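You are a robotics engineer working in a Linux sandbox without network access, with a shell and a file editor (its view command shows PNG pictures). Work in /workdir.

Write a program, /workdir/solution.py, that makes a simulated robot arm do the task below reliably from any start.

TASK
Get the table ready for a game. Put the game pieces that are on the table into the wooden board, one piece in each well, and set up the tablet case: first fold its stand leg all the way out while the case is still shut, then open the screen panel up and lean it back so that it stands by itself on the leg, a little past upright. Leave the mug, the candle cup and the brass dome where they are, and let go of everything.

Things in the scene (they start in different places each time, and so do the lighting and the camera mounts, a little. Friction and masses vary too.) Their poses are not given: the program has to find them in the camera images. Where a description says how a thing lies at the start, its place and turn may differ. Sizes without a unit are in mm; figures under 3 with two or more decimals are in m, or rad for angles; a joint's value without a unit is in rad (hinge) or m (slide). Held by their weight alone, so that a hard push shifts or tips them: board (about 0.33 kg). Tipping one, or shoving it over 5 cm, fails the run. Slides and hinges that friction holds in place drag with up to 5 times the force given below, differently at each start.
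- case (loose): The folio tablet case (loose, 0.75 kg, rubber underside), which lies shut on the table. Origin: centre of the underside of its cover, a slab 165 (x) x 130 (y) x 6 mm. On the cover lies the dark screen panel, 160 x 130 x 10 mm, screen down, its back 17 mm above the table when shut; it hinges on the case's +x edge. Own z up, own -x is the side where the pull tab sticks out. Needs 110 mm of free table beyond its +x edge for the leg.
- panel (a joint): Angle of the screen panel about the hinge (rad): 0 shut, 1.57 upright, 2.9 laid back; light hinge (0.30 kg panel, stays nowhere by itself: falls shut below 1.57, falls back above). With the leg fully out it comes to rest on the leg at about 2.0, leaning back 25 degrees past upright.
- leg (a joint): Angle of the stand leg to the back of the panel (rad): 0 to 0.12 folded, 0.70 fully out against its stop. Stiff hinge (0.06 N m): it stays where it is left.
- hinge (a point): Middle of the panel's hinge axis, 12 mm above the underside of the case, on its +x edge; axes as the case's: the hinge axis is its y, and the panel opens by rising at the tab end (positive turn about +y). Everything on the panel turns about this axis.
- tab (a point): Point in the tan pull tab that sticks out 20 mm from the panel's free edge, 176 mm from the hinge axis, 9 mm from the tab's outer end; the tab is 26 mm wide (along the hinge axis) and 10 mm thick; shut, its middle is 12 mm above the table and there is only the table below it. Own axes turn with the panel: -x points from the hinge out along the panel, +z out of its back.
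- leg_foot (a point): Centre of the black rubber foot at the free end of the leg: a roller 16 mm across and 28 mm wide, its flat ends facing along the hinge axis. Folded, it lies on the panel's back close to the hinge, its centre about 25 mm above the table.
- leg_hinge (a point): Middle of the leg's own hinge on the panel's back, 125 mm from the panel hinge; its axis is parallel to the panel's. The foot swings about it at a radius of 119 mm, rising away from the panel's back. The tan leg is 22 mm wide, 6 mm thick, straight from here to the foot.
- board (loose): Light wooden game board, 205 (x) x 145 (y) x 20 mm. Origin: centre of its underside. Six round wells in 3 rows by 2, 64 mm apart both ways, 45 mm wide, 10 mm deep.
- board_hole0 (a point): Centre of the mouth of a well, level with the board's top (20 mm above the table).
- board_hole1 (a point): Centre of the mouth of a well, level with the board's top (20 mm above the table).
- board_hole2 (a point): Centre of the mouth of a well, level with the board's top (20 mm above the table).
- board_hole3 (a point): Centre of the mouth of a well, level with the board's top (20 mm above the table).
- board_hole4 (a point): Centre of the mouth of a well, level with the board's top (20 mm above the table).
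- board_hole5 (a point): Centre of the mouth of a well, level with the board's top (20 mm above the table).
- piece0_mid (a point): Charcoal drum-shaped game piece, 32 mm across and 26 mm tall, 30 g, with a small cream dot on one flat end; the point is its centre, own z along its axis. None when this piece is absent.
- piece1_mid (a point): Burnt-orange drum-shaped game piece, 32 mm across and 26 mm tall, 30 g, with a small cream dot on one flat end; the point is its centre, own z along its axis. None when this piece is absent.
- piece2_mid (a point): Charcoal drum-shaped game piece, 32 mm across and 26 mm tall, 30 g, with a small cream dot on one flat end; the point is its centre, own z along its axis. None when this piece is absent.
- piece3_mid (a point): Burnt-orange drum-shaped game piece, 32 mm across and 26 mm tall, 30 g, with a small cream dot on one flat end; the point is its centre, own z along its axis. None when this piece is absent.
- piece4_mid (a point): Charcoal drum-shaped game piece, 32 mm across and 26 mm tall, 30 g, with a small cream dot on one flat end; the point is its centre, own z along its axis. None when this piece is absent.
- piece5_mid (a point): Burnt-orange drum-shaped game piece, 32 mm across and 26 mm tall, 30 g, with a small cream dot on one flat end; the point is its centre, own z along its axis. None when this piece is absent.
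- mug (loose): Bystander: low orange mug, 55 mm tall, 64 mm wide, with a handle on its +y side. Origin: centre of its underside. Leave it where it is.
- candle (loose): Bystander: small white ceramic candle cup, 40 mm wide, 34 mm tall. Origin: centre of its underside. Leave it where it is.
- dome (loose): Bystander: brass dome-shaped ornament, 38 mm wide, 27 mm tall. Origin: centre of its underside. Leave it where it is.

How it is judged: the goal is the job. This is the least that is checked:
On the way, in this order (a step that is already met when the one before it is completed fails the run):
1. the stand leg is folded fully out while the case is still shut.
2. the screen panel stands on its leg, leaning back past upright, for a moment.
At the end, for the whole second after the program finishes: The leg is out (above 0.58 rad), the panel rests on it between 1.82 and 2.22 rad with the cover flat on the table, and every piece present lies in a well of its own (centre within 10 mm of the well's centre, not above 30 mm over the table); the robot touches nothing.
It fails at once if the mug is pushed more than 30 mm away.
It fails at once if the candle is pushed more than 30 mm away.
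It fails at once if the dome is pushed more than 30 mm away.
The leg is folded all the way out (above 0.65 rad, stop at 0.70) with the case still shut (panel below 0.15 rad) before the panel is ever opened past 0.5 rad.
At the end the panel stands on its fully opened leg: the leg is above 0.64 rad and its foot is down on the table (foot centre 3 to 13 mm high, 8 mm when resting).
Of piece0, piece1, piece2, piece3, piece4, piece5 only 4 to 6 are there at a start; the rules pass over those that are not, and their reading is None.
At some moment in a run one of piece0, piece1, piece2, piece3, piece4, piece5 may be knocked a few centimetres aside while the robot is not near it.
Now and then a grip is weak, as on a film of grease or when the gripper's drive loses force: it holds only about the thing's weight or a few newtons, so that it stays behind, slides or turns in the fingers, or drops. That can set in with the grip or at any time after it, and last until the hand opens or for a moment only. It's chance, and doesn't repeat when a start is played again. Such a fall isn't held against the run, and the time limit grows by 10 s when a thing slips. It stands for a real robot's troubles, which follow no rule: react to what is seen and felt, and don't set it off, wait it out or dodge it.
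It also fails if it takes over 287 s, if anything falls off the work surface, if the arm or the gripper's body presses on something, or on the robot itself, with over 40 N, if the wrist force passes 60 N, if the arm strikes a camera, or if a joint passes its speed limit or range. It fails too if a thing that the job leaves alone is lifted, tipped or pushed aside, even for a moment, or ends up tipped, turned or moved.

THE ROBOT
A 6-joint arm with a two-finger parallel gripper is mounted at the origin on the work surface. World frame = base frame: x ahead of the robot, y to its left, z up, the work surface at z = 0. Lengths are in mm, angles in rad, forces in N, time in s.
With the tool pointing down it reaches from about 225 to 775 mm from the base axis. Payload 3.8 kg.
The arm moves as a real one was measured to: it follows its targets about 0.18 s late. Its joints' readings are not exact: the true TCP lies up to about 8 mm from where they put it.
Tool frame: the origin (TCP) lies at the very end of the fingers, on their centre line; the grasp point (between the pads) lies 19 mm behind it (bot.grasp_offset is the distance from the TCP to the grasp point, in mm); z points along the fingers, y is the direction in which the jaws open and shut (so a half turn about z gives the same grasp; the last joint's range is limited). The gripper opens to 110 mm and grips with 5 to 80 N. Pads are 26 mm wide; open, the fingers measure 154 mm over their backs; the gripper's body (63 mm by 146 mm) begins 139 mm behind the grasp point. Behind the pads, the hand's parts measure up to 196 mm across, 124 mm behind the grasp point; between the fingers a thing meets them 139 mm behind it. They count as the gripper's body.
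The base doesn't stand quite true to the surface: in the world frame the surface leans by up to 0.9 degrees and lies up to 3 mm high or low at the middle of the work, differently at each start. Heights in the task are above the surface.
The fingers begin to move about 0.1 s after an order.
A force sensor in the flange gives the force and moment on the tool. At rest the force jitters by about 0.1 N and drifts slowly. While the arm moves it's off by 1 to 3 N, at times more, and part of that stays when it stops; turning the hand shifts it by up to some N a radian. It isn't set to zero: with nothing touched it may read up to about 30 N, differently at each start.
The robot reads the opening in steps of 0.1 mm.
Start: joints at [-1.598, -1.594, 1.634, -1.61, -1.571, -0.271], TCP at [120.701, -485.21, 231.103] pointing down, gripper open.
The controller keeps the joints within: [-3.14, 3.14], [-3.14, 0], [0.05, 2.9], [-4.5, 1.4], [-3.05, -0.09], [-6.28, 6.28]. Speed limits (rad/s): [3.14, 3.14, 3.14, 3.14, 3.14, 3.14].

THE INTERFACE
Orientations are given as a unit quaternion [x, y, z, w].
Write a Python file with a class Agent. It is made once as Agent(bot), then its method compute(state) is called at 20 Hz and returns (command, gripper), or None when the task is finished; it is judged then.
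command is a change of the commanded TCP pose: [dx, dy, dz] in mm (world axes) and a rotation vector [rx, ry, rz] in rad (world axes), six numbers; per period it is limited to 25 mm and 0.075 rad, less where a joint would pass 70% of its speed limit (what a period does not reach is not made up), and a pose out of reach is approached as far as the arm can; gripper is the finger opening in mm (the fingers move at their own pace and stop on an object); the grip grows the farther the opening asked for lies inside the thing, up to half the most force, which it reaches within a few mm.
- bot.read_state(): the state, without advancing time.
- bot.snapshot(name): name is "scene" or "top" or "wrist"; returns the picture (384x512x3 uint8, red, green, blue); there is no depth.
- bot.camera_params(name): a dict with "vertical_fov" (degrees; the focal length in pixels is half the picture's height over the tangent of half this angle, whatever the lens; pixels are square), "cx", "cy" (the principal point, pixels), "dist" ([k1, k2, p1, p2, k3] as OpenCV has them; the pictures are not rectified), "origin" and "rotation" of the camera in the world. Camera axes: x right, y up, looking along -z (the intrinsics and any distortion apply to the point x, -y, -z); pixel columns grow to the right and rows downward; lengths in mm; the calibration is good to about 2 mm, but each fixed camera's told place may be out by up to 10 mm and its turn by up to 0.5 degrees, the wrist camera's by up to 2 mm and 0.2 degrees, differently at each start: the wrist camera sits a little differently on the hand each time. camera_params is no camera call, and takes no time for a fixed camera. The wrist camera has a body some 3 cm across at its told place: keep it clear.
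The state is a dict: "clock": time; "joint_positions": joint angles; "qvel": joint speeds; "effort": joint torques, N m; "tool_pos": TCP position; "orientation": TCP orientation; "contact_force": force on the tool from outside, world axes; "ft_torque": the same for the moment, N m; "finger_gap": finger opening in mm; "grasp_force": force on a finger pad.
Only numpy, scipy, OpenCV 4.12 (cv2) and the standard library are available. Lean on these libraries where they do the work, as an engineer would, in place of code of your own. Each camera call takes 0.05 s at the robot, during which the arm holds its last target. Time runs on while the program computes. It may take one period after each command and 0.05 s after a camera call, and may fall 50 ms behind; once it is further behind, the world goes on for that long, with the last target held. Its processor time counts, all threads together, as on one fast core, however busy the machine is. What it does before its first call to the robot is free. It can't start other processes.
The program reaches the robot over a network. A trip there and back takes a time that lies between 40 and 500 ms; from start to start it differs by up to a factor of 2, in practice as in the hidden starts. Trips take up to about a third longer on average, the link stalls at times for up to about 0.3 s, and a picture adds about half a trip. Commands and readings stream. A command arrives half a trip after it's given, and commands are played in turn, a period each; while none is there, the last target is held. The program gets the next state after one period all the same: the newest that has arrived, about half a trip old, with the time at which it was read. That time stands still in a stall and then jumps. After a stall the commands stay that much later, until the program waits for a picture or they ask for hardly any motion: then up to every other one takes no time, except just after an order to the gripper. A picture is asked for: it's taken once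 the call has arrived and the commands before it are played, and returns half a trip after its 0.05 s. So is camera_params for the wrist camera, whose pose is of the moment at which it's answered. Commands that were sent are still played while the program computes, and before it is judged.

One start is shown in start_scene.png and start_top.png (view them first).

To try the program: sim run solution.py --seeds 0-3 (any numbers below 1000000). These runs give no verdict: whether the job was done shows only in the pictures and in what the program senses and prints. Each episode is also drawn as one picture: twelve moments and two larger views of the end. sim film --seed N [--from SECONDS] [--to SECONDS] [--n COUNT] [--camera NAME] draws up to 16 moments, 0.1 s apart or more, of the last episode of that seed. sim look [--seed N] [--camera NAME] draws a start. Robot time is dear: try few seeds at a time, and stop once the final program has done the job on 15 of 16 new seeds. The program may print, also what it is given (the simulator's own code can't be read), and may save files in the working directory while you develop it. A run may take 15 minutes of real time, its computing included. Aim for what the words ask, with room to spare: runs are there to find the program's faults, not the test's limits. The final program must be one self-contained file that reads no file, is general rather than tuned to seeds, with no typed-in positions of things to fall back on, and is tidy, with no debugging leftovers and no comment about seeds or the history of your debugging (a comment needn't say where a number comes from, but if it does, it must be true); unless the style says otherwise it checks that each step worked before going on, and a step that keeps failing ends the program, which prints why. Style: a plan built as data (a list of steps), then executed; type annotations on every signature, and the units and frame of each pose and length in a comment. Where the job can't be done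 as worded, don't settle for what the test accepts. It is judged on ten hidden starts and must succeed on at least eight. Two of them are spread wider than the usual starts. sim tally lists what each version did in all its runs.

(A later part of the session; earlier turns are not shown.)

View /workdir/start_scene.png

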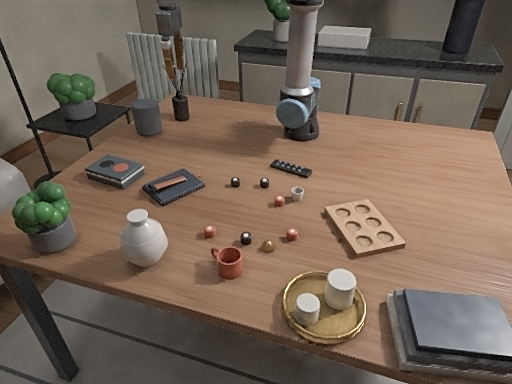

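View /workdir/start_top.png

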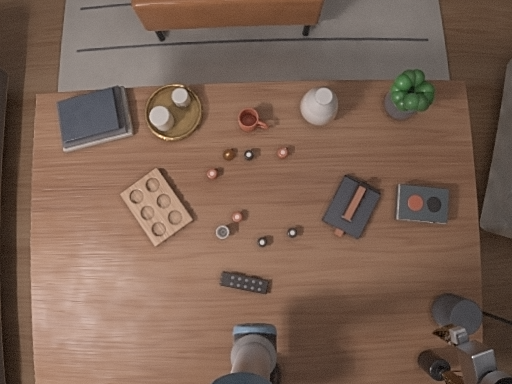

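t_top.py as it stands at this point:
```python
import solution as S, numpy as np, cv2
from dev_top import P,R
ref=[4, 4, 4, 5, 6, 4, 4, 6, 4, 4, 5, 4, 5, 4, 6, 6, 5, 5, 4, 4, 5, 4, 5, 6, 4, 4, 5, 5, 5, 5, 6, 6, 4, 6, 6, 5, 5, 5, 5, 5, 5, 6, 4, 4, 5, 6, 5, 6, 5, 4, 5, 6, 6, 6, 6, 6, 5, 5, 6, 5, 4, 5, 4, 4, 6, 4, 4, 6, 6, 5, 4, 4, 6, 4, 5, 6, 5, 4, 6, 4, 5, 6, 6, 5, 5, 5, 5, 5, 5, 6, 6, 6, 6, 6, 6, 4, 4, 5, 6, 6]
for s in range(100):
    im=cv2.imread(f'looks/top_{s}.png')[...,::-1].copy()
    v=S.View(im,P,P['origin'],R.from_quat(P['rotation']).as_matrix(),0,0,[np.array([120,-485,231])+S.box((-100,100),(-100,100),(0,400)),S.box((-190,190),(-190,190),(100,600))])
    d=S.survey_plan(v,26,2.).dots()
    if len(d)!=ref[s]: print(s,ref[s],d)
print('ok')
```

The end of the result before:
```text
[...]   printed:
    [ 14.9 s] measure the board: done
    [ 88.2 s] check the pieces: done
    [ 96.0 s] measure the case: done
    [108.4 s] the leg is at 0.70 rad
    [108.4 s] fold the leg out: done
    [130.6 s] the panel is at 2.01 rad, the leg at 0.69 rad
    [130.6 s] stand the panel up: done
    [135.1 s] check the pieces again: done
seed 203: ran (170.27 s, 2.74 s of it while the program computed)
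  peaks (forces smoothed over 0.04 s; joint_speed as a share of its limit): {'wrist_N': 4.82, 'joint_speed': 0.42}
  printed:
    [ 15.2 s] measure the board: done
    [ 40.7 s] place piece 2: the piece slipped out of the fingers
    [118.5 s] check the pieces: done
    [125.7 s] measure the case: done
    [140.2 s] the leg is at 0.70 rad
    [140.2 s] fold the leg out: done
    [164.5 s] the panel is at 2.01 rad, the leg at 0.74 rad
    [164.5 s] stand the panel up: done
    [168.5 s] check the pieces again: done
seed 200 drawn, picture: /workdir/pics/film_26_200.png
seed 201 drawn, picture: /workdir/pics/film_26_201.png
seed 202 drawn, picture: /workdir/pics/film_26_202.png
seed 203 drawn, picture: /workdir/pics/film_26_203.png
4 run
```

```bash
cd /workdir; cat > cmp.py <<'E'
import sys,glob,os,subprocess,cv2,numpy as np
rows=[]
for s in sys.argv[1:]:
    f=f'looks/top_{s}.png'
    if not os.path.exists(f): os.rename(subprocess.check_output(['sim','look','--seed',s,'--camera','top'],text=True).split()[1],f)
    film=cv2.imread(max(glob.glob(f'pics/film_*_{s}.png'),key=os.path.getmtime))
    a=cv2.resize(cv2.imread(f),(600,450),interpolation=cv2.INTER_CUBIC); b=film[675:1125,600:1200]
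    d=np.clip(cv2.absdiff(cv2.GaussianBlur(a,(0,0),1),cv2.GaussianBlur(b,(0,0),1)).astype(int)*4,0,255).astype('u1')
    sc=cv2.resize(film[500:640,920:1160],(428,250),interpolation=cv2.INTER_CUBIC)
    r=np.hstack([x[110:360,110:510] for x in (a,b,d)]+[sc]); cv2.putText(r,s,(3,15),0,.6,(0,255,0)); rows.append(r)
cv2.imwrite('m.png',np.vstack(rows))
E
python3 cmp.py 200 201 202 203
```

View /workdir/m.png

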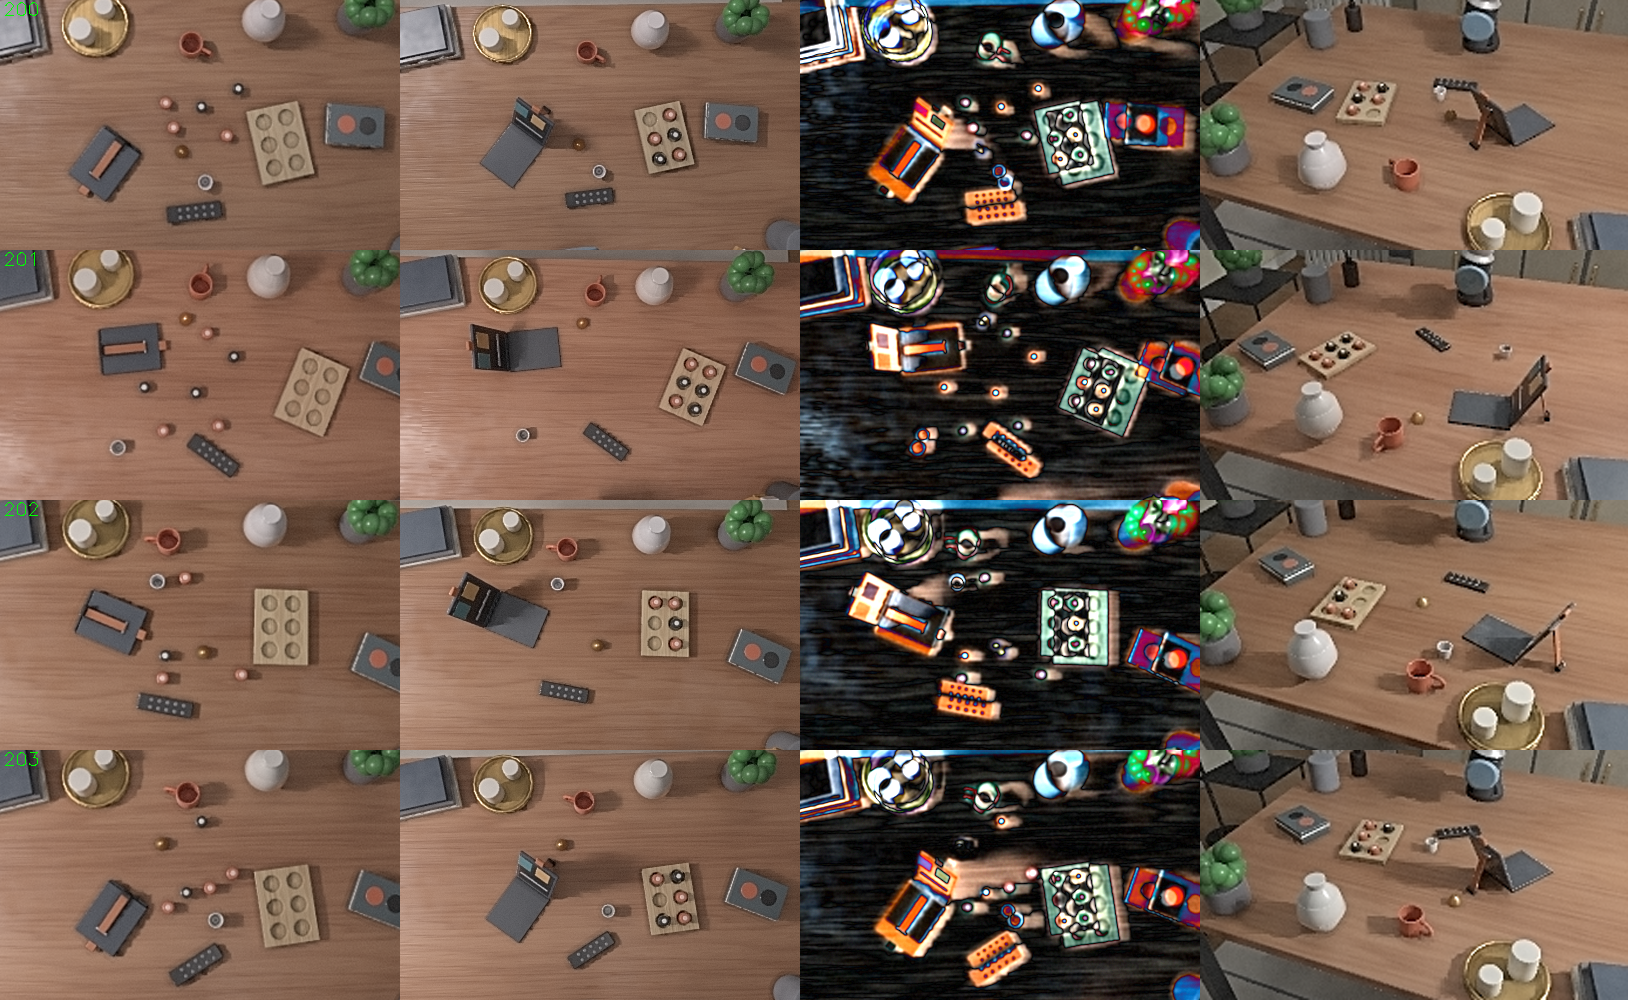

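```bash
cd /workdir; sim film --seed 200 --from 0 --to 400 --n 2 --camera top; python3 -c "
import cv2,glob,os
f=max(glob.glob('pics/part_*_200.png'),key=os.path.getmtime); print(f,cv2.imread(f).shape); cv2.imwrite('m.png',cv2.imread(f))"; sim run solution.py --seeds 204-209 | grep -v "place piece .: done" | grep -v "measure the .*: done"
```

View /workdir/m.png

```text
picture: /workdir/pics/part_2_200.png
pics/part_2_200.png (450, 1200, 3)
seed 204: ran (157.36 s, 2.24 s of it while the program computed)
  peaks (forces smoothed over 0.04 s; joint_speed as a share of its limit): {'wrist_N': 5.25, 'joint_speed': 0.4}
  printed:
    [ 21.9 s] the grip on the piece is weak
    [ 71.1 s] the grip on the piece is weak
    [102.0 s] check the pieces: done
    [127.0 s] the leg is at 0.71 rad
    [127.0 s] fold the leg out: done
    [151.4 s] the panel is at 2.00 rad, the leg at 0.72 rad
    [151.4 s] stand the panel up: done
    [155.5 s] check the pieces again: done
seed 205: ran (165.02 s, 2.05 s of it while the program computed)
  peaks (forces smoothed over 0.04 s; joint_speed as a share of its limit): {'wrist_N': 7.12, 'joint_speed': 0.4}
  printed:
    [ 41.0 s] the grip on the piece is weak
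    [110.6 s] check the pieces: done
    [133.2 s] the leg is at 0.70 rad
    [133.2 s] fold the leg out: done
    [158.6 s] the panel is at 2.01 rad, the leg at 0.68 rad
    [158.6 s] stand the panel up: done
    [163.1 s] check the pieces again: done
seed 206: ran (184.51 s, 2.54 s of it while the program computed)
  peaks (forces smoothed over 0.04 s; joint_speed as a share of its limit): {'wrist_N': 23.01, 'joint_speed': 0.67}
  printed:
    [128.7 s] check the pieces: done
    [152.6 s] the leg is at 0.70 rad
    [152.6 s] fold the leg out: done
    [178.4 s] the panel is at 2.02 rad, the leg at 0.71 rad
    [178.4 s] stand the panel up: done
    [182.5 s] check the pieces again: done
seed 207: ran (176.72 s, 2.27 s of it while the program computed)
  peaks (forces smoothed over 0.04 s; joint_speed as a share of its limit): {'wrist_N': 5.89, 'joint_speed': 0.4}
  printed:
    [118.2 s] check the pieces: done
    [140.6 s] the leg is at 0.69 rad
    [140.6 s] fold the leg out: done
    [170.6 s] the panel is at 2.01 rad, the leg at 0.69 rad
    [170.6 s] stand the panel up: done
    [174.9 s] check the pieces again: done
seed 208: ran (136.07 s, 2.26 s of it while the program computed)
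  peaks (forces smoothed over 0.04 s; joint_speed as a share of its limit): {'wrist_N': 6.78, 'joint_speed': 0.53}
  printed:
    [ 86.8 s] check the pieces: done
    [107.6 s] the leg is at 0.71 rad
    [107.6 s] fold the leg out: done
    [130.1 s] the panel is at 2.00 rad, the leg at 0.71 rad
    [130.1 s] stand the panel up: done
    [134.2 s] check the pieces again: done
seed 209: ran (176.67 s, 2.2 s of it while the program computed)
  peaks (forces smoothed over 0.04 s; joint_speed as a share of its limit): {'wrist_N': 5.27, 'joint_speed': 0.4}
  printed:
    [129.7 s] check the pieces: done
    [148.8 s] the leg is at 0.69 rad
    [148.8 s] fold the leg out: done
    [171.9 s] the panel is at 2.01 rad, the leg at 0.69 rad
    [171.9 s] stand the panel up: done
    [174.8 s] check the pieces again: done
seed 204 drawn, picture: /workdir/pics/film_32_204.png
seed 205 drawn, picture: /workdir/pics/film_32_205.png
seed 206 drawn, picture: /workdir/pics/film_32_206.png
seed 207 drawn, picture: /workdir/pics/film_32_207.png
seed 208 drawn, picture: /workdir/pics/film_32_208.png
seed 209 drawn, picture: /workdir/pics/film_32_209.png
6 run
```

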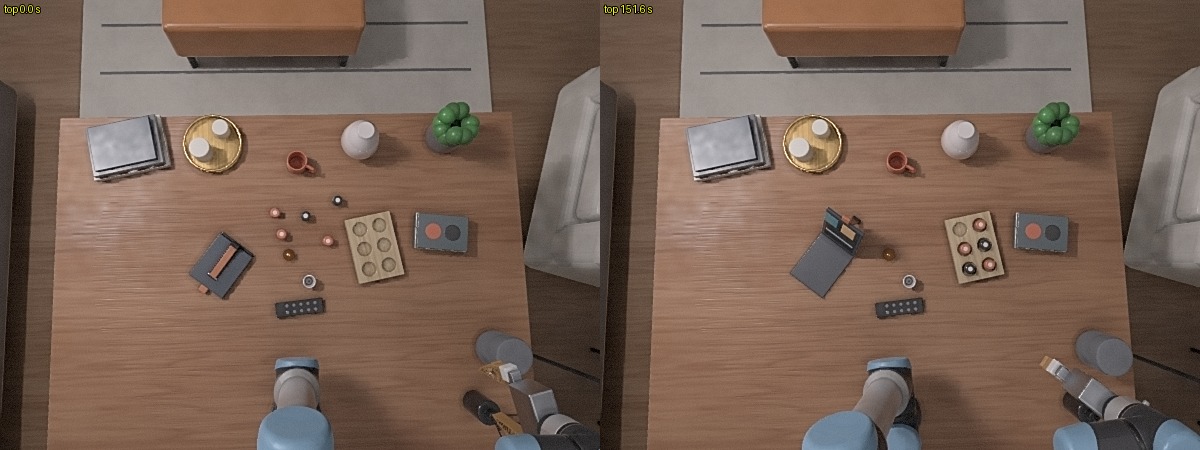

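```bash
cd /workdir; cat > cmp.py <<'E'
import sys,subprocess,cv2,numpy as np
rows=[]
for s in sys.argv[1:]:
    film=cv2.imread(subprocess.check_output(f'sim film --seed {s} --from 0 --to 400 --n 2 --camera top'.split(),text=True).split()[1])
    a,b=film[:,:600],film[:,600:]
    d=np.clip(cv2.absdiff(cv2.GaussianBlur(a,(0,0),.8),cv2.GaussianBlur(b,(0,0),.8)).astype(int)*4,0,255).astype('u1')
    r=np.hstack([x[140:335,150:440] for x in (a,b,d)]); cv2.putText(r,s,(3,15),0,.6,(0,255,0)); rows.append(r)
rows+=[rows[0]*0]*(len(rows)%2)
cv2.imwrite('m.png',np.vstack([np.hstack(rows[i:i+2]) for i in range(0,len(rows),2)]))
E
python3 cmp.py $(seq 200 209)
```

View /workdir/m.png

View /workdir/pics/film_32_206.png

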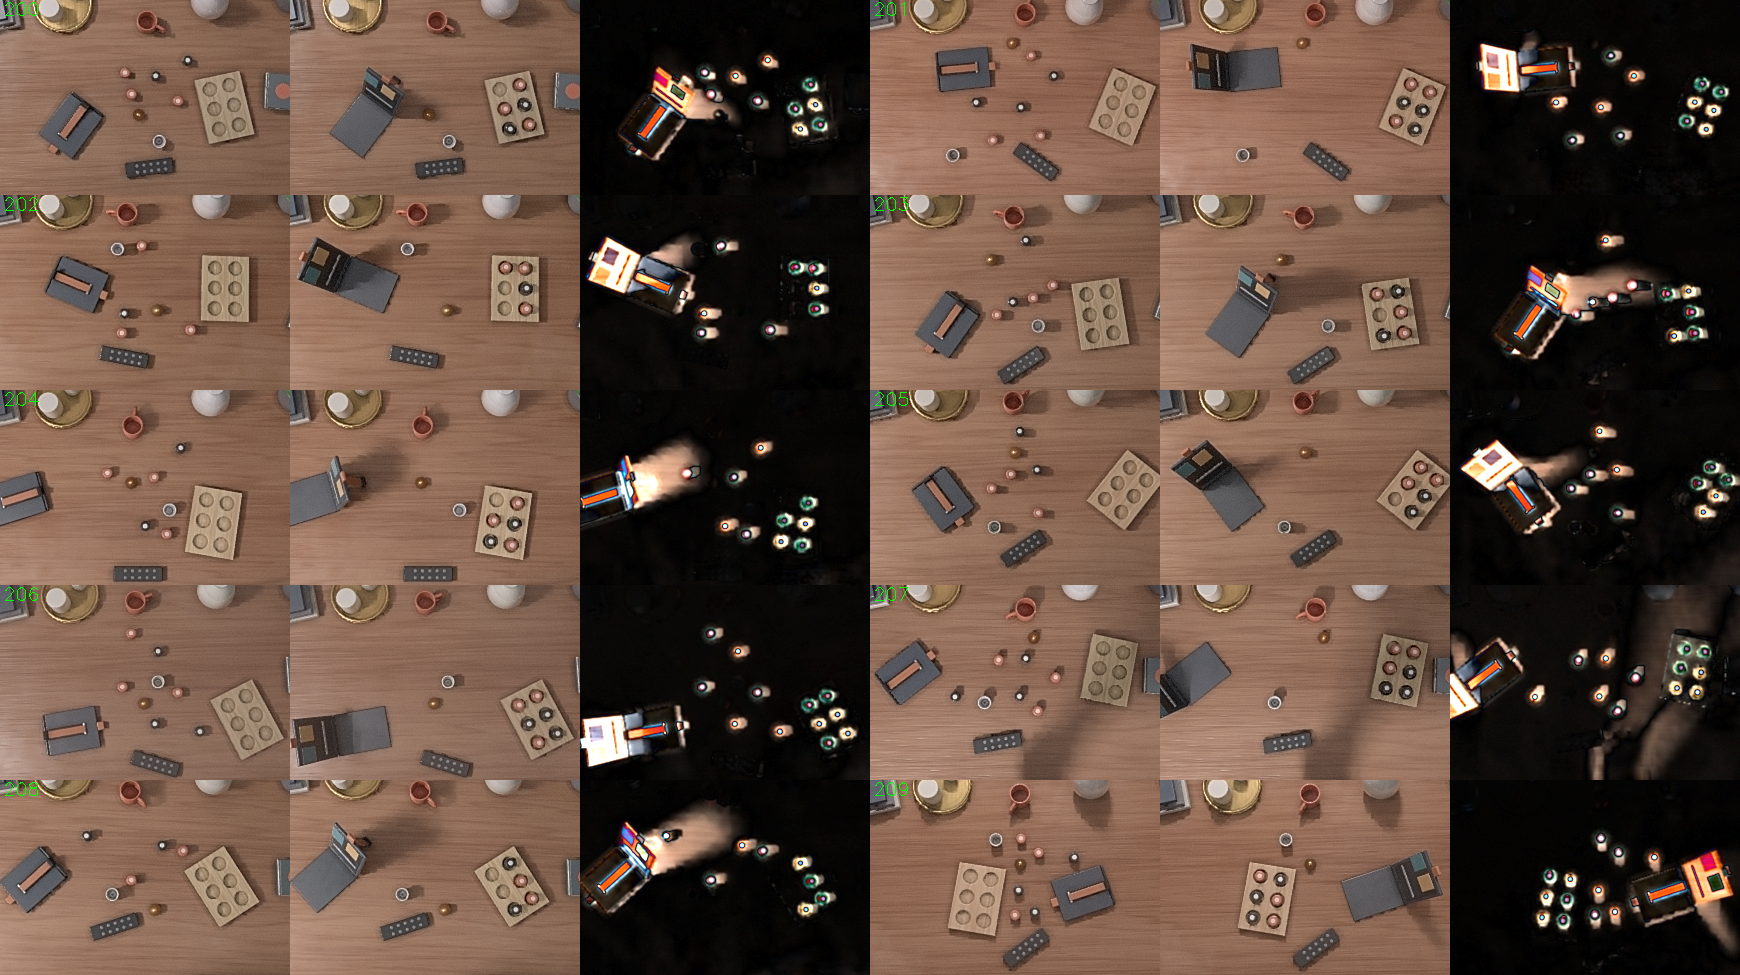

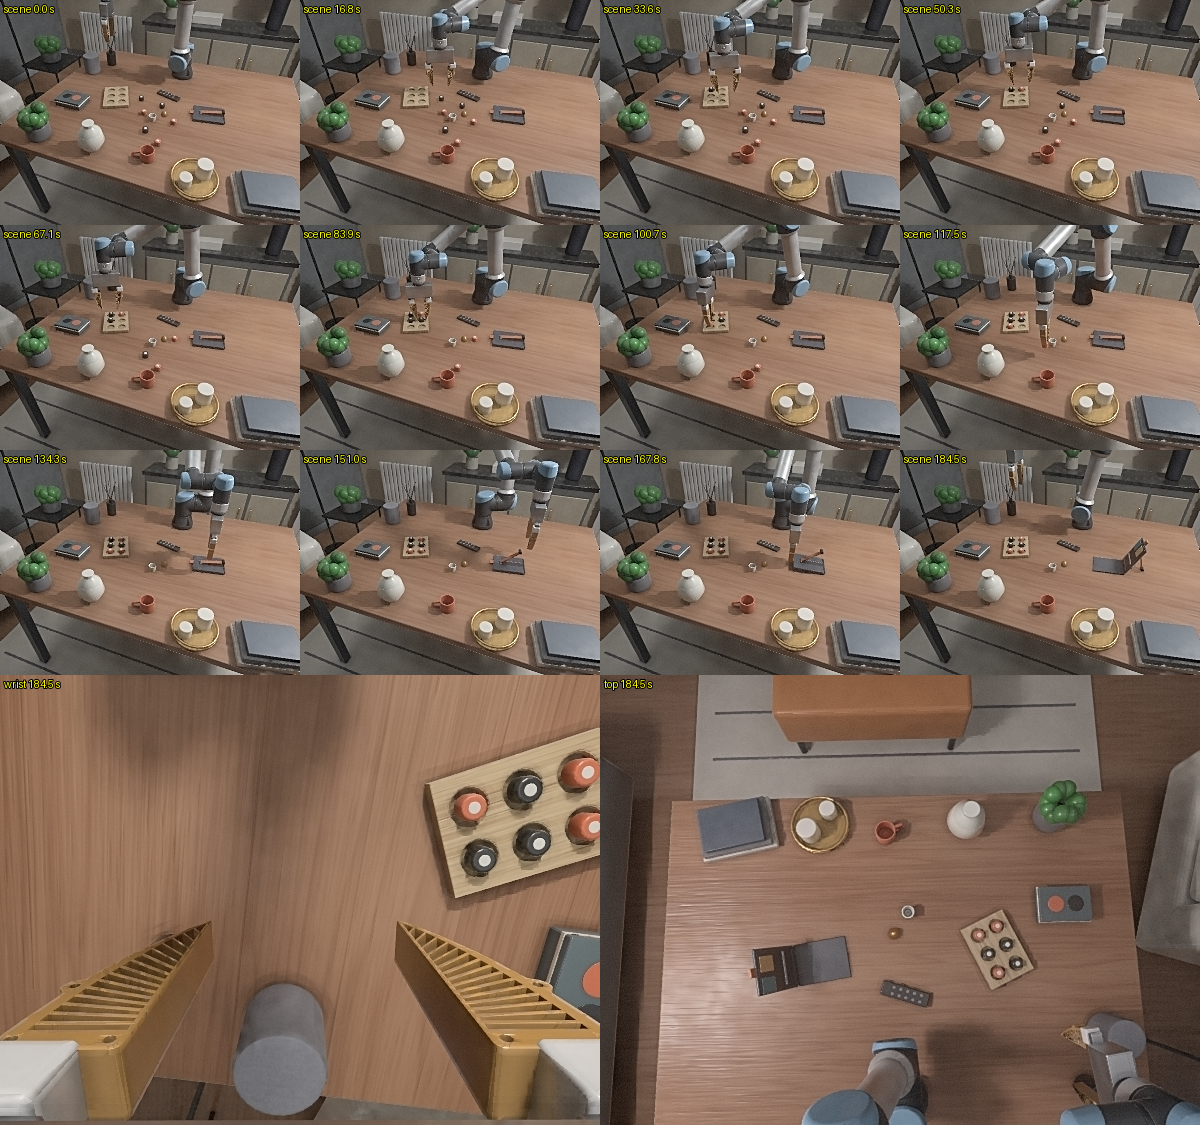

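```bash
cd /workdir && cat solution.py
```

```bash
cd /workdir && sim tally; cat cmp.py
```

```text
"""Put the game pieces into the board, fold the tablet case's leg out and stand its panel up.

The overhead camera finds things roughly; the wrist camera measures them by fitting their
outlines in several views. The tool points straight down throughout: the leg's roller and the
panel's tab are held by their flat sides in a light grip, in which they can pivot.

Units are mm, rad, N and s. "World" is the robot's base frame as the joint readings give it.
A yaw is the heading of a frame's x axis about world z. Heights called "above the table" are
added to the world z that was measured for the table at that place.
"""
from __future__ import annotations

import itertools
from collections.abc import Callable, Generator, Sequence
from dataclasses import dataclass, replace
from functools import partial
from typing import Any, TypeVar

import cv2
import numpy as np
from scipy import ndimage
from scipy.optimize import least_squares
from scipy.spatial.transform import Rotation

Array = np.ndarray
T = TypeVar("T")
Colour = Callable[[Array], Array]  # RGB picture to a channel in which a part is brighter than its surround
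Motion = Generator[Array, None, T]  # yields one command per period and returns a T

# --- Robot ---
PERIOD = 0.05  # s
TRAVEL_SPEED, CARRY_SPEED, APPROACH_SPEED, SWING_SPEED = 350.0, 220.0, 120.0, 60.0  # mm/s, peak
TURN_SPEED = 1.3  # rad/s, peak
YAW_RANGE = 4.3  # rad either side of the last joint's middle
INNER_RADIUS = 300.0  # mm from the base axis that paths stay outside of
OUTER_RADIUS = 760.0  # mm from the base axis that viewpoints stay inside of
FEEL_LEAD = 3.5  # mm that the command may run ahead of the arm when feeling downwards
CONTACT_FORCE = 6.0  # N
PAD_HALF_WIDTH = 13.0  # mm, along tool x
FULL_OPENING, LOOK_OPENING = 110.0, 84.0  # mm
FINGER_ROOM = 7.0  # mm between a pad and the thing it goes down beside
SQUEEZE = 7.0  # mm that the ordered opening lies inside a thing for a firm grip
GRIP_STIFFNESS = 17.0  # N on a pad per mm of squeeze, at most
PIVOT_GRIP, LEAST_GRIP = 9.0, 3.5  # N on a pad
PARK = np.array([170.0, -400.0, 270.0])  # TCP, mm, world: the arm hides none of the work from above

# --- Heights of the TCP, mm above the table ---
HOVER_HEIGHT = 78.0  # a carried piece clears the mug
OVER_LEG_HEIGHT = 130.0
OVER_PANEL_HEIGHT = 210.0

# --- Board and pieces, mm; board frame: origin at the centre of its underside ---
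BOARD_HALF_SIZE = (102.5, 72.5)
BOARD_TOP, WELL_FLOOR = 20.0, 10.0
WELLS = np.array([(x, y, WELL_FLOOR) for x in (-64.0, 0.0, 64.0) for y in (-32.0, 32.0)])
PIECE_RADIUS, PIECE_LENGTH, DOT_RADIUS = 16.0, 26.0, 7.1
GRIP_HEIGHT = 13.0  # of the TCP above a piece's lowest point
SEATED_OFFSET, SEATED_HEIGHT = 7.5, 2.7  # how far a seated piece may be from its ideal place
MOST_MISSES = 3  # close looks after which something seen from above is taken not to be a piece

# --- Case, mm; case frame: origin at the centre of its underside, tab towards -x ---
HINGE = np.array([82.5, 0.0, 12.0])  # case frame
LEG_HINGE = np.array([-125.0, 0.0, 9.0])  # panel frame: origin at HINGE, case axes when shut
FOOT = np.array([119.0, 0.0, 0.0])  # leg frame: origin at LEG_HINGE, panel axes when folded
TAB = np.array([-176.0, 0.0, 0.0])  # panel frame
PANEL_REACH = 165.0  # from the hinge to the free edge
TAB_GRIP = np.array([-PANEL_REACH - PAD_HALF_WIDTH - 3, 0.0, -5.0])  # TCP, panel frame: just clear of the edge
LOWEST_FOOT_GRIP = np.array([0.0, 0.0, 9.5])  # TCP, panel frame: just clear of the panel's back
FOOT_WIDTH, TAB_WIDTH = 28.0, 26.0
LEG_STOP, LEG_OUT, LEG_OVERDRIVE = 0.70, 0.67, 0.03  # rad
PANEL_REST, PANEL_RELEASE = 2.0, 1.97  # rad

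# --- Vision ---
SURVEY_CENTRE, SURVEY_HALF_SIZE = (510.0, 0.0), (330.0, 600.0)  # mm, world: the arm's part of the table
# Spread of the hand's errors: camera shift along tool x, y (mm), camera turn about tool x, y,
# and the hand's lean about the radial and tangential axes and its twist about z (rad).
HAND_ERROR_SPREAD = np.array([1.5, 1.5, 0.002, 0.002, 0.008, 0.008, 0.015])
GOOD_FIT, ROUGH_FIT = 0.5, 0.35  # share of an outline that must lie on edges in the pictures


class StepFailed(Exception):
    """A step saw or felt that it has not worked."""


# ------------------------------------------------------------------------------------ geometry

def turn(axis: str, angle: float | Sequence[float]) -> Array:
    """Rotation matrix for angles (rad) about fixed axes."""
    return Rotation.from_euler(axis, angle).as_matrix()


def heading(yaw: float) -> Array:
    """Horizontal unit vector, world frame."""
    return np.array([np.cos(yaw), np.sin(yaw), 0.0])


def at_height(point: Array, z: float) -> Array:
    """The point (mm, world) moved to world height z (mm)."""
    return np.array([point[0], point[1], z])


def flat_distance(a: Array, b: Array) -> Array:
    """Horizontal distance (mm) between points."""
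    return np.linalg.norm(a[..., :2] - b[..., :2], axis=-1)


def count_near(points: Sequence[Array] | Array, point: Array, radius: float) -> int:
    """How many of the points lie within a horizontal radius of a point (all in mm)."""
    return int((flat_distance(np.reshape(points, (-1, 3)), point) < radius).sum())


def box(xs: Sequence[float], ys: Sequence[float], zs: Sequence[float]) -> Array:
    """Corners (mm) of an axis-aligned box."""
    return np.array(list(itertools.product(xs, ys, zs)), float)


def circle(radius: float, z: float) -> Array:
    """Points round the z axis (mm)."""
    angles = np.linspace(0, 2 * np.pi, 24, endpoint=False)
    return np.column_stack([radius * np.cos(angles), radius * np.sin(angles), np.full(24, z)])


def to_world(pose: Array, points: Array) -> Array:
    """Own-frame points (mm) in the world. pose: x, y, z (mm), roll, pitch, yaw (rad), ..."""
    return points @ turn("xyz", pose[3:6]).T + pose[:3]


def on_panel(case: Array, points: Array, panel: float) -> Array:
    """Panel-frame points (mm) in the world, at a panel angle (rad)."""
    return to_world(case, points @ turn("y", panel).T + HINGE)


def on_leg(case: Array, points: Array, leg: float, panel: float = 0.0) -> Array:
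    """Leg-frame points (mm) in the world, at a leg and a panel angle (rad)."""
    return on_panel(case, points @ turn("y", -leg).T + LEG_HINGE, panel)


def wood(rgb: Array) -> Array:
    """Channel for the board."""
    return rgb @ np.float32((-0.5, 2, -1.3))


def cream(rgb: Array) -> Array:
    """Channel for a piece's dot."""
    return rgb[..., 2]


def tan(rgb: Array) -> Array:
    """Channel for the case's leg and tab."""
    return rgb[..., 0] - rgb[..., 2]


def slate(rgb: Array) -> Array:
    """Channel for the case's body."""
    return -tan(rgb)


def charcoal(rgb: Array) -> Array:
    """Channel for a charcoal piece, with the shadows round it evened out."""
    return np.maximum(slate(rgb), -32)


def orange(rgb: Array) -> Array:
    """Channel for an orange piece."""
    return np.maximum(rgb @ np.float32((1, -2, 1)), 13)


@dataclass(frozen=True)
class Part:
    """A convex part of a thing."""
    corners: Array  # mm, world
    colour: Colour | None  # None for a part that only hides the others


def board_parts(pose: Array) -> list[Part]:
    """The board's top face, given its pose (mm, rad, world)."""
    x, y = BOARD_HALF_SIZE
    return [Part(to_world(pose, box((-x, x), (-y, y), (BOARD_TOP,))), wood)]


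def case_parts(case: Array) -> list[Part]:
    """The case (sizes in mm, each in its part's frame). case: its pose, then the leg's and the panel's angle (rad)."""
    leg, panel = case[6:8]
    cover = to_world(case, np.vstack([box((-82.5, 82.5), (-64.3, 64.3), (0, 6)),
                                      box((86,), (-60, 60), (12,))]))
    screen = on_panel(case, box((-PANEL_REACH, -5), (-64.3, 64.3), (-5, 5)), panel)
    body = [np.vstack([cover, screen])] if panel < 0.5 else [cover, screen]
    return [*(Part(corners, slate) for corners in body),
            Part(on_panel(case, box((-185, -PANEL_REACH), (-13, 13), (-4, 4)), panel), tan),
            Part(on_leg(case, box((-1, 119), (-11, 11), (-3, 3)), leg, panel), tan),
            Part(on_leg(case, FOOT + box((-9, 9), (-14, 14), (-9, 9)), leg, panel), None)]


def dot_parts(dot: Array) -> list[Part]:
    """The dot on an upright piece. dot: its centre (mm, world) and its radius (mm)."""
    return [Part(circle(dot[3], 0) + dot[:3], cream)]


def drum_parts(colour: Colour, drum: Array) -> list[Part]:
    """A piece's body as far as its colour reaches. drum: centre (mm, world), its axis's pitch and yaw (rad)."""
    rims = np.vstack([circle(radius, side * z) for radius, z in ((12.7, 12.2), (15.0, 9.8)) for side in (-1, 1)])
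    return [Part(to_world(np.r_[drum[:3], 0, drum[3:5]], rims), colour)]


# -------------------------------------------------------------------------------------- vision

@dataclass(frozen=True)
class View:
    """A picture and the camera that took it."""
    image: Array  # RGB
    lens: dict[str, Any]
    origin: Array  # camera, mm, world
    axes: Array  # camera axes as columns, world
    tcp: Array  # mm, world
    tool_axes: Array  # tool axes as columns, world
    robot: list[Array]  # corners (mm, world) of the robot's parts that may be in the picture

    def project(self, points: Array) -> Array:
        """Pixels (column, row) of points (mm, world)."""
        lens = self.lens
        focal = self.image.shape[0] / 2 / np.tan(np.radians(lens["vertical_fov"]) / 2)
        matrix = np.array([[focal, 0, lens["cx"]], [0, focal, lens["cy"]], [0, 0, 1]])
        seen = (points.reshape(-1, 3) - self.origin) @ self.axes * (1, -1, -1)
        pixels, _ = cv2.projectPoints(seen, np.zeros(3), np.zeros(3), matrix, np.asarray(lens["dist"], float))
        return pixels.reshape(*points.shape[:-1], 2)

    def corrected(self, errors: Array) -> View:
        """This wrist view with the hand's errors (see HAND_ERROR_SPREAD) allowed for."""
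        arm = turn("z", np.arctan2(self.tcp[1], self.tcp[0]))
        lean = Rotation.from_rotvec(arm @ errors[4:7]).as_matrix()
        mount = Rotation.from_rotvec(self.tool_axes @ np.r_[errors[2:4], 0]).as_matrix()
        offset = self.origin - self.tcp + self.tool_axes @ np.r_[errors[:2], 0]
        return replace(self, origin=self.tcp + lean @ offset, axes=lean @ mount @ self.axes)

    def clear(self) -> Array:
        """Mask of the pixels that the robot does not hide."""
        mask = np.ones(self.image.shape[:2], np.uint8)
        for corners in self.robot:
            cv2.fillConvexPoly(mask, cv2.convexHull(self.project(corners).round().astype(np.int32)), 0)
        return mask


class Grid:
    """A view resampled onto a level plane, as log colours relative to the table's."""

    def __init__(self, view: View, centre: Array, half_size: Sequence[float], step: float) -> None:
        """centre: mm, world, on the plane; half_size: mm along world x and y; step: mm per cell."""
        xs, ys = (c + np.arange(-h, h + step / 2, step) for c, h in zip(centre, half_size))
        self.step = step
        self.points = np.dstack([*np.meshgrid(xs, ys, indexing="ij"), np.full((len(xs), len(ys)), centre[2])])
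        pixels = view.project(self.points).astype(np.float32)
        clear = view.clear()
        self.seen = cv2.remap(clear, pixels, None, cv2.INTER_NEAREST) > 0
        colours = cv2.remap(view.image, pixels, None, cv2.INTER_CUBIC).astype(np.float32)
        table = np.median(self.features(view.image[::4, ::4][clear[::4, ::4] > 0]), axis=0)
        features = self.features(cv2.GaussianBlur(colours, (0, 0), 1 / step)) - table
        self.light, self.warm, self.red = np.moveaxis(features * self.seen[..., None], -1, 0).copy()

    @staticmethod
    def features(colours: Array) -> Array:
        """Lightness, warmth (red over blue) and redness (as against yellowness)."""
        red, green, blue = np.moveaxis(np.log(colours.astype(np.float32) + 4), -1, 0)
        return np.stack([blue, red - blue, red - 2 * green + blue], axis=-1)

    def offsets(self, reach: float) -> tuple[Array, Array]:
        """World x and y (mm) of the cells of a square kernel."""
        cells = int(reach / self.step) + 1
        return tuple(np.mgrid[-cells:cells + 1, -cells:cells + 1] * self.step)

    def ring(self, radius: float, half_width: float) -> Array:
        """Ring-shaped kernel (sizes in mm)."""
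        return (abs(np.hypot(*self.offsets(radius + half_width)) - radius) <= half_width).astype(np.uint8)

    def around(self, points: Sequence[Array], radius: float) -> Array:
        """Mask of the cells within a radius (mm) of any of the points (mm, world)."""
        return (flat_distance(self.points[..., None, :], np.reshape(points, (-1, 3))) < radius).any(axis=-1)

    def ring_mean(self, values: Array, radius: float, half_width: float) -> Array:
        """Mean of the values on a ring (sizes in mm) round each cell."""
        kernel = self.ring(radius, half_width).astype(np.float32)
        return cv2.filter2D(values.astype(np.float32), -1, kernel / kernel.sum())

    def peaks(self, score: Array, valid: Array) -> Array:
        """Points (mm, world) of the valid local maxima of a score, a piece's width apart."""
        best = (score == ndimage.maximum_filter(score, int(PIECE_LENGTH / self.step))) & valid & self.seen
        labels, count = ndimage.label(ndimage.binary_dilation(best, iterations=int(6 / self.step)))
        return np.array([self.points[best & (labels == n + 1)].mean(axis=0) for n in range(count)]).reshape(-1, 3)

    def dots(self, radius: float = 12.0, least_light: float = 0.35) -> Array:
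        """Cream dots (mm, world) in a charcoal or orange ring of a radius (mm); least_light keeps out grey buttons."""
        light = self.ring_mean(self.light, 0, 4.5)
        contrast = light - cv2.dilate(self.light, self.ring(radius, 1))
        red, warm = self.ring_mean(self.red, 12, 2), self.ring_mean(self.warm, 12, 2)
        in_orange = (red > 0.06) & (contrast > 0.18)
        yellow_ground = np.minimum(self.ring_mean(self.red, 25, 2), 0)  # the board tints what stands on it
        in_charcoal = (red - yellow_ground > -0.07) & (warm < 0.05) & (contrast > 0.45)
        stands_out = light + np.minimum(self.ring_mean(self.warm, 25, 2), 0) > least_light
        return self.peaks(contrast, stands_out & (in_orange | in_charcoal))

    def body(self, colour: Colour) -> Array:
        """Mask of the cells that have a piece's colour, orange or charcoal."""
        return self.red > 0.08 if colour is orange else (self.warm < -0.1) & (self.light < 0.1)

    def blobs(self, body: Array) -> Array:
        """Centres (mm, world) of the patches of a mask that are about a piece's size."""
        inside, outside = self.ring_mean(body, 0, 11), self.ring_mean(body, 25, 2)
        return self.peaks(self.ring_mean(body, 0, 16) - outside, (inside > 0.55) & (outside < 0.5))

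    def clutter(self) -> Array:
        """How unlike the bare table, lit or shaded, each cell is (0 to 1)."""
        return np.clip(np.maximum((-self.warm - 0.25) / 0.15, (abs(self.red) - 0.07) / 0.1), 0, 1)
< truncated lines 312-827 >
...t)
        return piece or fit_by_body(views, self.hand_errors, self.support(point), colour), views

    def support(self, point: Array) -> Array:
        """What a piece at a point (mm, world) may be taken to rest on: the table, or a level within the wells."""
        return self.on_table(point) + (0, 0, WELL_FLOOR + 3 if self.on_board(point) else 0)

    def on_board(self, points: Array) -> Array:
        """Whether points (mm, world) are over the board."""
        return (abs((points - self.board[:3]) @ turn("z", self.board[5]))[..., :2] < BOARD_HALF_SIZE).all(axis=-1)

    def panel_cost(self, point: Array, yaw: float) -> float:
        """How deep (cm) a standing panel is in the room the hand needs over a point (mm, world) at a yaw (rad)."""
        if not self.panel_stands():
            return 0.0
        edge = on_panel(self.case, box((-185, -150), (-65, 0, 65), (0,)), self.case[7])
        x, y, _ = ((edge - point) @ turn("z", yaw)).T  # mm, about the tool
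        return max(np.min([x + 145, 80 - x, 110 - abs(y)], axis=0).max(), 0) / 10

    def free_yaw(self, point: Array, wish: float) -> float:
        """The yaw nearest a wish (rad) that keeps the hand off a standing panel over a point (mm, world)."""
        turnings = np.radians(np.arange(-180, 180, 30))
        turning = min(turnings, key=lambda angle: self.panel_cost(point, wish + angle) + abs(angle) / 100)
        return self.arm.nearest_yaw(wish + turning, point)

    def grip_yaw(self, piece: Piece, views: list[View]) -> float:
        """The tool yaw (rad) that puts the fingers farthest from whatever stands beside a piece."""
        centre = piece.base + (0, 0, 18)  # mm, world: level with the fingers' ends
        grids = [Grid(view.corrected(self.hand_errors), centre, (60, 60), 1.0) for view in views]
        points = grids[0].points
        if self.on_board(centre):
            clutter = np.any([grid.body(colour) for grid in grids for colour in (orange, charcoal)], axis=0)
        else:
            clutter = np.max([self.on_board(points), *(grid.clutter() for grid in grids)], axis=0)
        clutter = clutter * (flat_distance(points, centre) > PIECE_RADIUS + 6)

        def cost(yaw: float) -> float:
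            x, y, _ = np.moveaxis(abs((points - centre) @ turn("z", yaw)), -1, 0)
            to_finger = np.hypot(np.maximum(x - PAD_HALF_WIDTH, 0), np.maximum(abs(y - 26) - 6, 0))  # mm
            crowding = np.average(clutter, weights=np.exp(-to_finger / 5))
            tried = sum(flat_distance(base, centre) < 15 and abs(np.sin(yaw - old)) < 0.5 for base, old in self.blocked)
            return 5 * crowding + tried + self.panel_cost(centre, yaw) + abs(yaw - self.arm.yaw) / 100

        if piece.axis_yaw is None:
            yaws = np.radians(np.arange(0, 360, 10))
        else:  # across its axis or by its ends
            yaws = piece.axis_yaw + np.radians(np.arange(0, 360, 90))
        return min((self.arm.nearest_yaw(yaw, centre) for yaw in yaws), key=cost)

    def well_of(self, piece: Piece) -> int | None:
        """The well on whose floor a piece is seen to stand, dot up, if any."""
        offsets = to_world(self.board, WELLS) - piece.base
        seated = (np.hypot(offsets[:, 0], offsets[:, 1]) < SEATED_OFFSET) & (abs(offsets[:, 2]) < SEATED_HEIGHT)
        return int(seated.argmax()) if piece.dot_up and seated.any() else None

    def pick(self, piece: Piece, views: list[View]) -> Motion[float]:
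        """Grip a piece. Returns the TCP's height above its base (mm)."""
        arm = self.arm
        yaw, base = self.grip_yaw(piece, views), piece.base
        certain = piece.dot_up and not self.on_board(base)  # on the board it may be tilted
        arm.opening = 2 * (PIECE_RADIUS + FINGER_ROOM + (0 if certain else 3))
        yield from arm.move(at_height(base, arm.position[2]), TRAVEL_SPEED, yaw)
        yield from arm.open(arm.opening)
        yield from arm.move(base + (0, 0, PIECE_LENGTH + (8 if certain else 16)), APPROACH_SPEED)
        short = yield from arm.feel_down(base[2] + GRIP_HEIGHT)
        if short > 7:
            self.blocked.append((base, yaw))
            raise StepFailed("a finger came down on something")
        yield from arm.grip("the piece", PIECE_LENGTH)
        return GRIP_HEIGHT + short

    def place(self, ground: Array, height: float, beyond: float = -1.5) -> Motion[float]:
        """Set the held piece, whose base is height (mm) below the TCP, down at a point (mm, world).

        It is lowered until it touches or is beyond (mm) the ground. Returns how far short it stopped (mm).
        """
        arm = self.arm
        hover = at_height(ground, self.board[2] + HOVER_HEIGHT)
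        yield from arm.travel(hover, self.free_yaw(ground, arm.yaw), self.clear_z(), CARRY_SPEED, "the piece")
        yield from arm.move(ground + (0, 0, height + 20), APPROACH_SPEED, holding="the piece")
        short = yield from arm.feel_down(ground[2] + height - beyond)
        yield from arm.open(arm.state["finger_gap"] + 2 * FINGER_ROOM)
        yield from arm.move(hover, APPROACH_SPEED)
        return short

    def bare_spot(self, others: list[Array]) -> Array:
        """A roomy place on the table (mm, world) near the board, clear of the other pieces (mm, overhead)."""
        grid = self.first_survey
        taken = (grid.clutter() > 0.5) & ~grid.around(self.first_seen, 26)
        taken |= grid.around(others, PIECE_RADIUS) | self.on_board(grid.points + self.overhead_error) | ~grid.seen
        room = ndimage.distance_transform_edt(~taken, sampling=grid.step)  # mm
        reachable = abs(flat_distance(grid.points, np.zeros(2)) - 500) < 170
        score = np.where(reachable, np.minimum(room, 70) - flat_distance(grid.points, self.board) / 20, -np.inf)
        return self.from_overhead(grid.points[np.unravel_index(score.argmax(), score.shape)])

    def put_in_well(self, piece: Piece, views: list[View], others: list[Array]) -> Motion[int]:
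        """Put a piece into a well that none of the others (mm, overhead) blocks, and see that it sits there."""
        wells = to_world(self.board, WELLS)
        free = [n for n, well in enumerate(wells)
                if n not in self.filled and not count_near(others, well - self.overhead_error, 36)]
        if not free:
            raise StepFailed("no well is free")
        n = max(free, key=lambda n: flat_distance(wells[n], piece.base))
        short = yield from self.place(wells[n], (yield from self.pick(piece, views)))
        piece, views = yield from self.find_piece(wells[n], 25)
        fit = fit_outline(board_parts, self.board, (10, 10, 0.1, 1e-4, 1e-4, 0.1), views, self.hand_errors, (10, 3))
        if fit.quality > GOOD_FIT:
            self.board = fit.values
        if piece is None:
            raise StepFailed("the piece is not seen in its well")
        # Without a dot to measure, it must have gone down to the floor untouched and be seen there.
        seated = self.well_of(piece) == n if piece.dot_up else short < 4 and flat_distance(piece.base, wells[n]) < 10
        if not seated:
            raise StepFailed("the piece does not sit in its well")
        return n

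    def seat_piece(self) -> Motion[None]:
        """Get the loose piece nearest the board into a well."""
        self.loose.sort(key=lambda spot: flat_distance(self.from_overhead(spot), self.board))
        spot, others, self.loose = self.loose[0], self.loose[1:], []  # after a failure the list is made anew
        turning = count_near(self.misses, spot, 10) * np.pi / 2
        piece, views = yield from self.find_piece(self.from_overhead(spot), 75, turning)
        if piece and self.on_board(piece.base) and self.well_of(piece) is None:
            ground = self.bare_spot(others)  # it may be tilted; on the open table it comes to rest flat
            yield from self.place(ground, (yield from self.pick(piece, views)), beyond=8)
            piece, views = yield from self.find_piece(ground, 60)
        if piece is None:
            self.misses.append(spot)
            raise StepFailed("the piece is not where it was last seen")
        well = self.well_of(piece)
        self.filled.add((yield from self.put_in_well(piece, views, others)) if well is None else well)
        self.loose = others

    def piece_count(self) -> int:
        """How many pieces there were at the start."""
        return sum(count_near(self.misses, spot, 10) < MOST_MISSES for spot in self.first_seen)

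    def fill_wells(self, count: int) -> Motion[None]:
        """Seat pieces until count wells are filled."""
        while len(self.filled) < min(count, self.piece_count()):
            if not self.loose:
                yield from self.survey()
            if not self.loose:
                raise StepFailed(f"{len(self.filled)} of {self.piece_count()} pieces are in wells, no other is seen")
            yield from self.seat_piece()

    def clear_table(self) -> Motion[None]:
        """See from above that every piece is in a well, and seat any that is not."""
        yield from self.survey()
        while self.loose and len(self.filled) < len(WELLS):
            yield from self.seat_piece()
        if len(self.filled) < self.piece_count():
            raise StepFailed(f"only {len(self.filled)} of {self.piece_count()} pieces are seen in wells")

    # --- case; its viewing stations are in mm and rad in the case frame ---

    def fit_case(self, views: list[View], guesses: Sequence[tuple[float, float]], rough: bool = False) -> None:
        """Update the case from views, trying each guess of the leg's and the panel's angle (rad).

        rough: its place, and its height too, are known only roughly so far.
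        """
        fits = []
        for leg, panel in guesses:
            spread = (20, 20, 15 if rough else 0.01, 1e-5, 1e-5, 0.2, 0.2, 0.1 if panel else 1e-5)
            fits.append(fit_outline(case_parts, np.r_[self.case[:6], leg, panel], spread, views, self.hand_errors,
                                    (30, 12, 5, 3) if rough else (12, 5, 3)))
        fit = max(fits, key=lambda fit: fit.quality)
        if fit.quality < GOOD_FIT:
            raise StepFailed("the wrist camera does not find the case's outline")
        self.case = fit.values

    def panel_stands(self) -> bool:
        """Whether the panel was last seen leaning back."""
        return self.case[7] > np.pi / 2

    def look_at_leg(self, rough: bool = False) -> Motion[None]:
        """Update the shut case from views to either side of a leg that may stand out."""
        self.arm.opening, z = FULL_OPENING, OVER_LEG_HEIGHT
        views = yield from self.views_of(self.case, [(85, -45, z, 0), (85, 45, z, 0), (0, 0, z, 0)])
        self.fit_case(views, [(leg, 0.0) for leg in (0.1, 0.3, 0.5, LEG_STOP)], rough)

    def look_at_panel(self) -> Motion[None]:
        """Rise, and see from above whether the panel stands or is shut."""
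        arm, z = self.arm, OVER_PANEL_HEIGHT
        yield from arm.move(at_height(arm.position, self.case[2] + z), APPROACH_SPEED)
        arm.opening = FULL_OPENING
        views = yield from self.views_of(self.case, [(135, -45, z, np.pi), (135, 45, z, np.pi)])
        self.fit_case(views, [(LEG_STOP, PANEL_REST), (LEG_STOP, 0.0)])

    def measure_case(self) -> Motion[None]:
        """Fit the case's pose and its leg's angle, or see that a dropped panel has come to stand."""
        if self.panel_stands():
            yield from self.look_at_panel()
        if self.panel_stands():
            return
        if self.case[6] > 0.2:
            yield from self.look_at_leg(rough=True)
        else:
            self.arm.opening, z = FULL_OPENING, HOVER_HEIGHT
            views = yield from self.views_of(self.case, [(0, 0, z, 0), (85, -35, z, 0), (85, 35, z, 0)])
            self.fit_case(views, [(self.case[6], 0.0)], rough=True)

    def take_hold(self, name: str, width: float, tcp: Array, yaw: float) -> Motion[None]:
        """Grip a part of the case, width (mm) across, lightly at tcp (mm, world) and a yaw (rad, case frame)."""
        arm = self.arm
        arm.opening = width + 2 * FINGER_ROOM
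        yaw = arm.nearest_yaw(self.case[5] + yaw - self.hand_errors[6], tcp)
        yield from arm.move(at_height(tcp, arm.position[2]), TRAVEL_SPEED, yaw)
        yield from arm.open(arm.opening)
        yield from arm.move(tcp + (0, 0, 20), APPROACH_SPEED)
        if (yield from arm.feel_down(tcp[2])) > 5:
            raise StepFailed(f"a finger came down on something beside {name}")
        yield from arm.grip(name, width, PIVOT_GRIP)

    def swing(self, name: str, width: float, arc: Callable[[float], Array]) -> Motion[None]:
        """Lead the held part, width (mm) across, along its arc (0..1 to mm, world) and let it go."""
        arm = self.arm
        offset = arm.position - arc(0.0)
        yield from arm.follow(lambda u: arc(u) + offset, SWING_SPEED, holding=name)
        yield from arm.wait(0.5)
        yield from arm.open(width + 2 * FINGER_ROOM)

    def fold_leg(self) -> Motion[None]:
        """Swing the leg to its stop by the flat ends of its foot, and see that it is there."""
        case, start = self.case, self.case[6]
        if self.panel_stands() or start > LEG_OUT:
            return
        foot = on_leg(case, FOOT, start)
        z = max(foot[2] - 7, on_panel(case, LOWEST_FOOT_GRIP, 0.0)[2])  # mm, world
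        yield from self.take_hold("the foot", FOOT_WIDTH, at_height(foot, z), 0.0)
        self.case = np.r_[case[:6], LEG_STOP, 0.0]
        yield from self.swing("the foot", FOOT_WIDTH,
                              lambda u: on_leg(case, FOOT, start + u * (LEG_STOP + LEG_OVERDRIVE - start)))
        yield from self.arm.move(at_height(self.arm.position, case[2] + OVER_LEG_HEIGHT), APPROACH_SPEED)
        yield from self.look_at_leg()
        self.arm.report(f"the leg is at {self.case[6]:.2f} rad")
        if self.case[6] < LEG_OUT:
            raise StepFailed("the leg is not fully out")

    def raise_panel(self) -> Motion[None]:
        """Swing the panel over by the sides of its tab, and see that it leans on the leg."""
        if not self.panel_stands():
            views = yield from self.views_of(self.case, [(-98, 0, OVER_LEG_HEIGHT, np.pi), (-98, 0, 65, np.pi)])
            self.fit_case(views, [(self.case[6], 0.0)])
            case = self.case
            yield from self.take_hold("the tab", TAB_WIDTH, on_panel(case, TAB_GRIP, 0.0), np.pi)
            self.case = np.r_[case[:7], PANEL_REST]
            yield from self.swing("the tab", TAB_WIDTH, lambda u: on_panel(case, TAB, u * PANEL_RELEASE))
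            yield from self.look_at_panel()
        leg, panel = self.case[6:8]
        self.arm.report(f"the panel is at {panel:.2f} rad, the leg at {leg:.2f} rad")
        if abs(panel - PANEL_REST) > 0.12 or leg < LEG_OUT - 0.05:  # this view gives the leg less exactly
            raise StepFailed("the panel does not stand on its open leg")
```

```text
version 1, probe0.py: 1 runs, on seeds 0; peak wrist force 0 N, highest fall 0 mm, largest shift of a thing to be left alone 0 mm
version 2, probe1.py: 1 runs, on seeds 5; peak wrist force 15 N, highest fall 0 mm, largest shift of a thing to be left alone 0 mm
version 3, dbg.py: 1 runs, on seeds 5; peak wrist force 6 N, highest fall 0 mm, largest shift of a thing to be left alone 0 mm
version 4, dbg.py: 3 runs, on seeds 12,14,27; peak wrist force 61 N, highest fall 0 mm, largest shift of a thing to be left alone 0 mm
version 5, dbg.py: 2 runs, on seeds 2,12; peak wrist force 5 N, highest fall 32 mm, largest shift of a thing to be left alone 0 mm
version 6, dbg.py: 3 runs, on seeds 2,21,31; peak wrist force 21 N, highest fall 56 mm, largest shift of a thing to be left alone 0 mm
version 7, dbg.py: 3 runs, on seeds 21,31,61; peak wrist force 29 N, highest fall 42 mm, largest shift of a thing to be left alone 0 mm
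version 8, dbg.py: 4 runs, on seeds 50,65,71,81; peak wrist force 19 N, highest fall 1 mm, largest shift of a thing to be left alone 0 mm
version 9, dbg.py: 4 runs, on seeds 81,100-102; peak wrist force 11 N, highest fall 0 mm, largest shift of a thing to be left alone 0 mm
version 10, solution.py as it stands: 10 runs, on seeds 200-209; peak wrist force 23 N, highest fall 1 mm, largest shift of a thing to be left alone 0 mm
import sys,subprocess,cv2,numpy as np
rows=[]
for s in sys.argv[1:]:
    film=cv2.imread(subprocess.check_output(f'sim film --seed {s} --from 0 --to 400 --n 2 --camera top'.split(),text=True).split()[1])
    a,b=film[:,:600],film[:,600:]
    d=np.clip(cv2.absdiff(cv2.GaussianBlur(a,(0,0),.8),cv2.GaussianBlur(b,(0,0),.8)).astype(int)*4,0,255).astype('u1')
    r=np.hstack([x[140:335,150:440] for x in (a,b,d)]); cv2.putText(r,s,(3,15),0,.6,(0,255,0)); rows.append(r)
rows+=[rows[0]*0]*(len(rows)%2)
cv2.imwrite('m.png',np.vstack([np.hstack(rows[i:i+2]) for i in range(0,len(rows),2)]))
```

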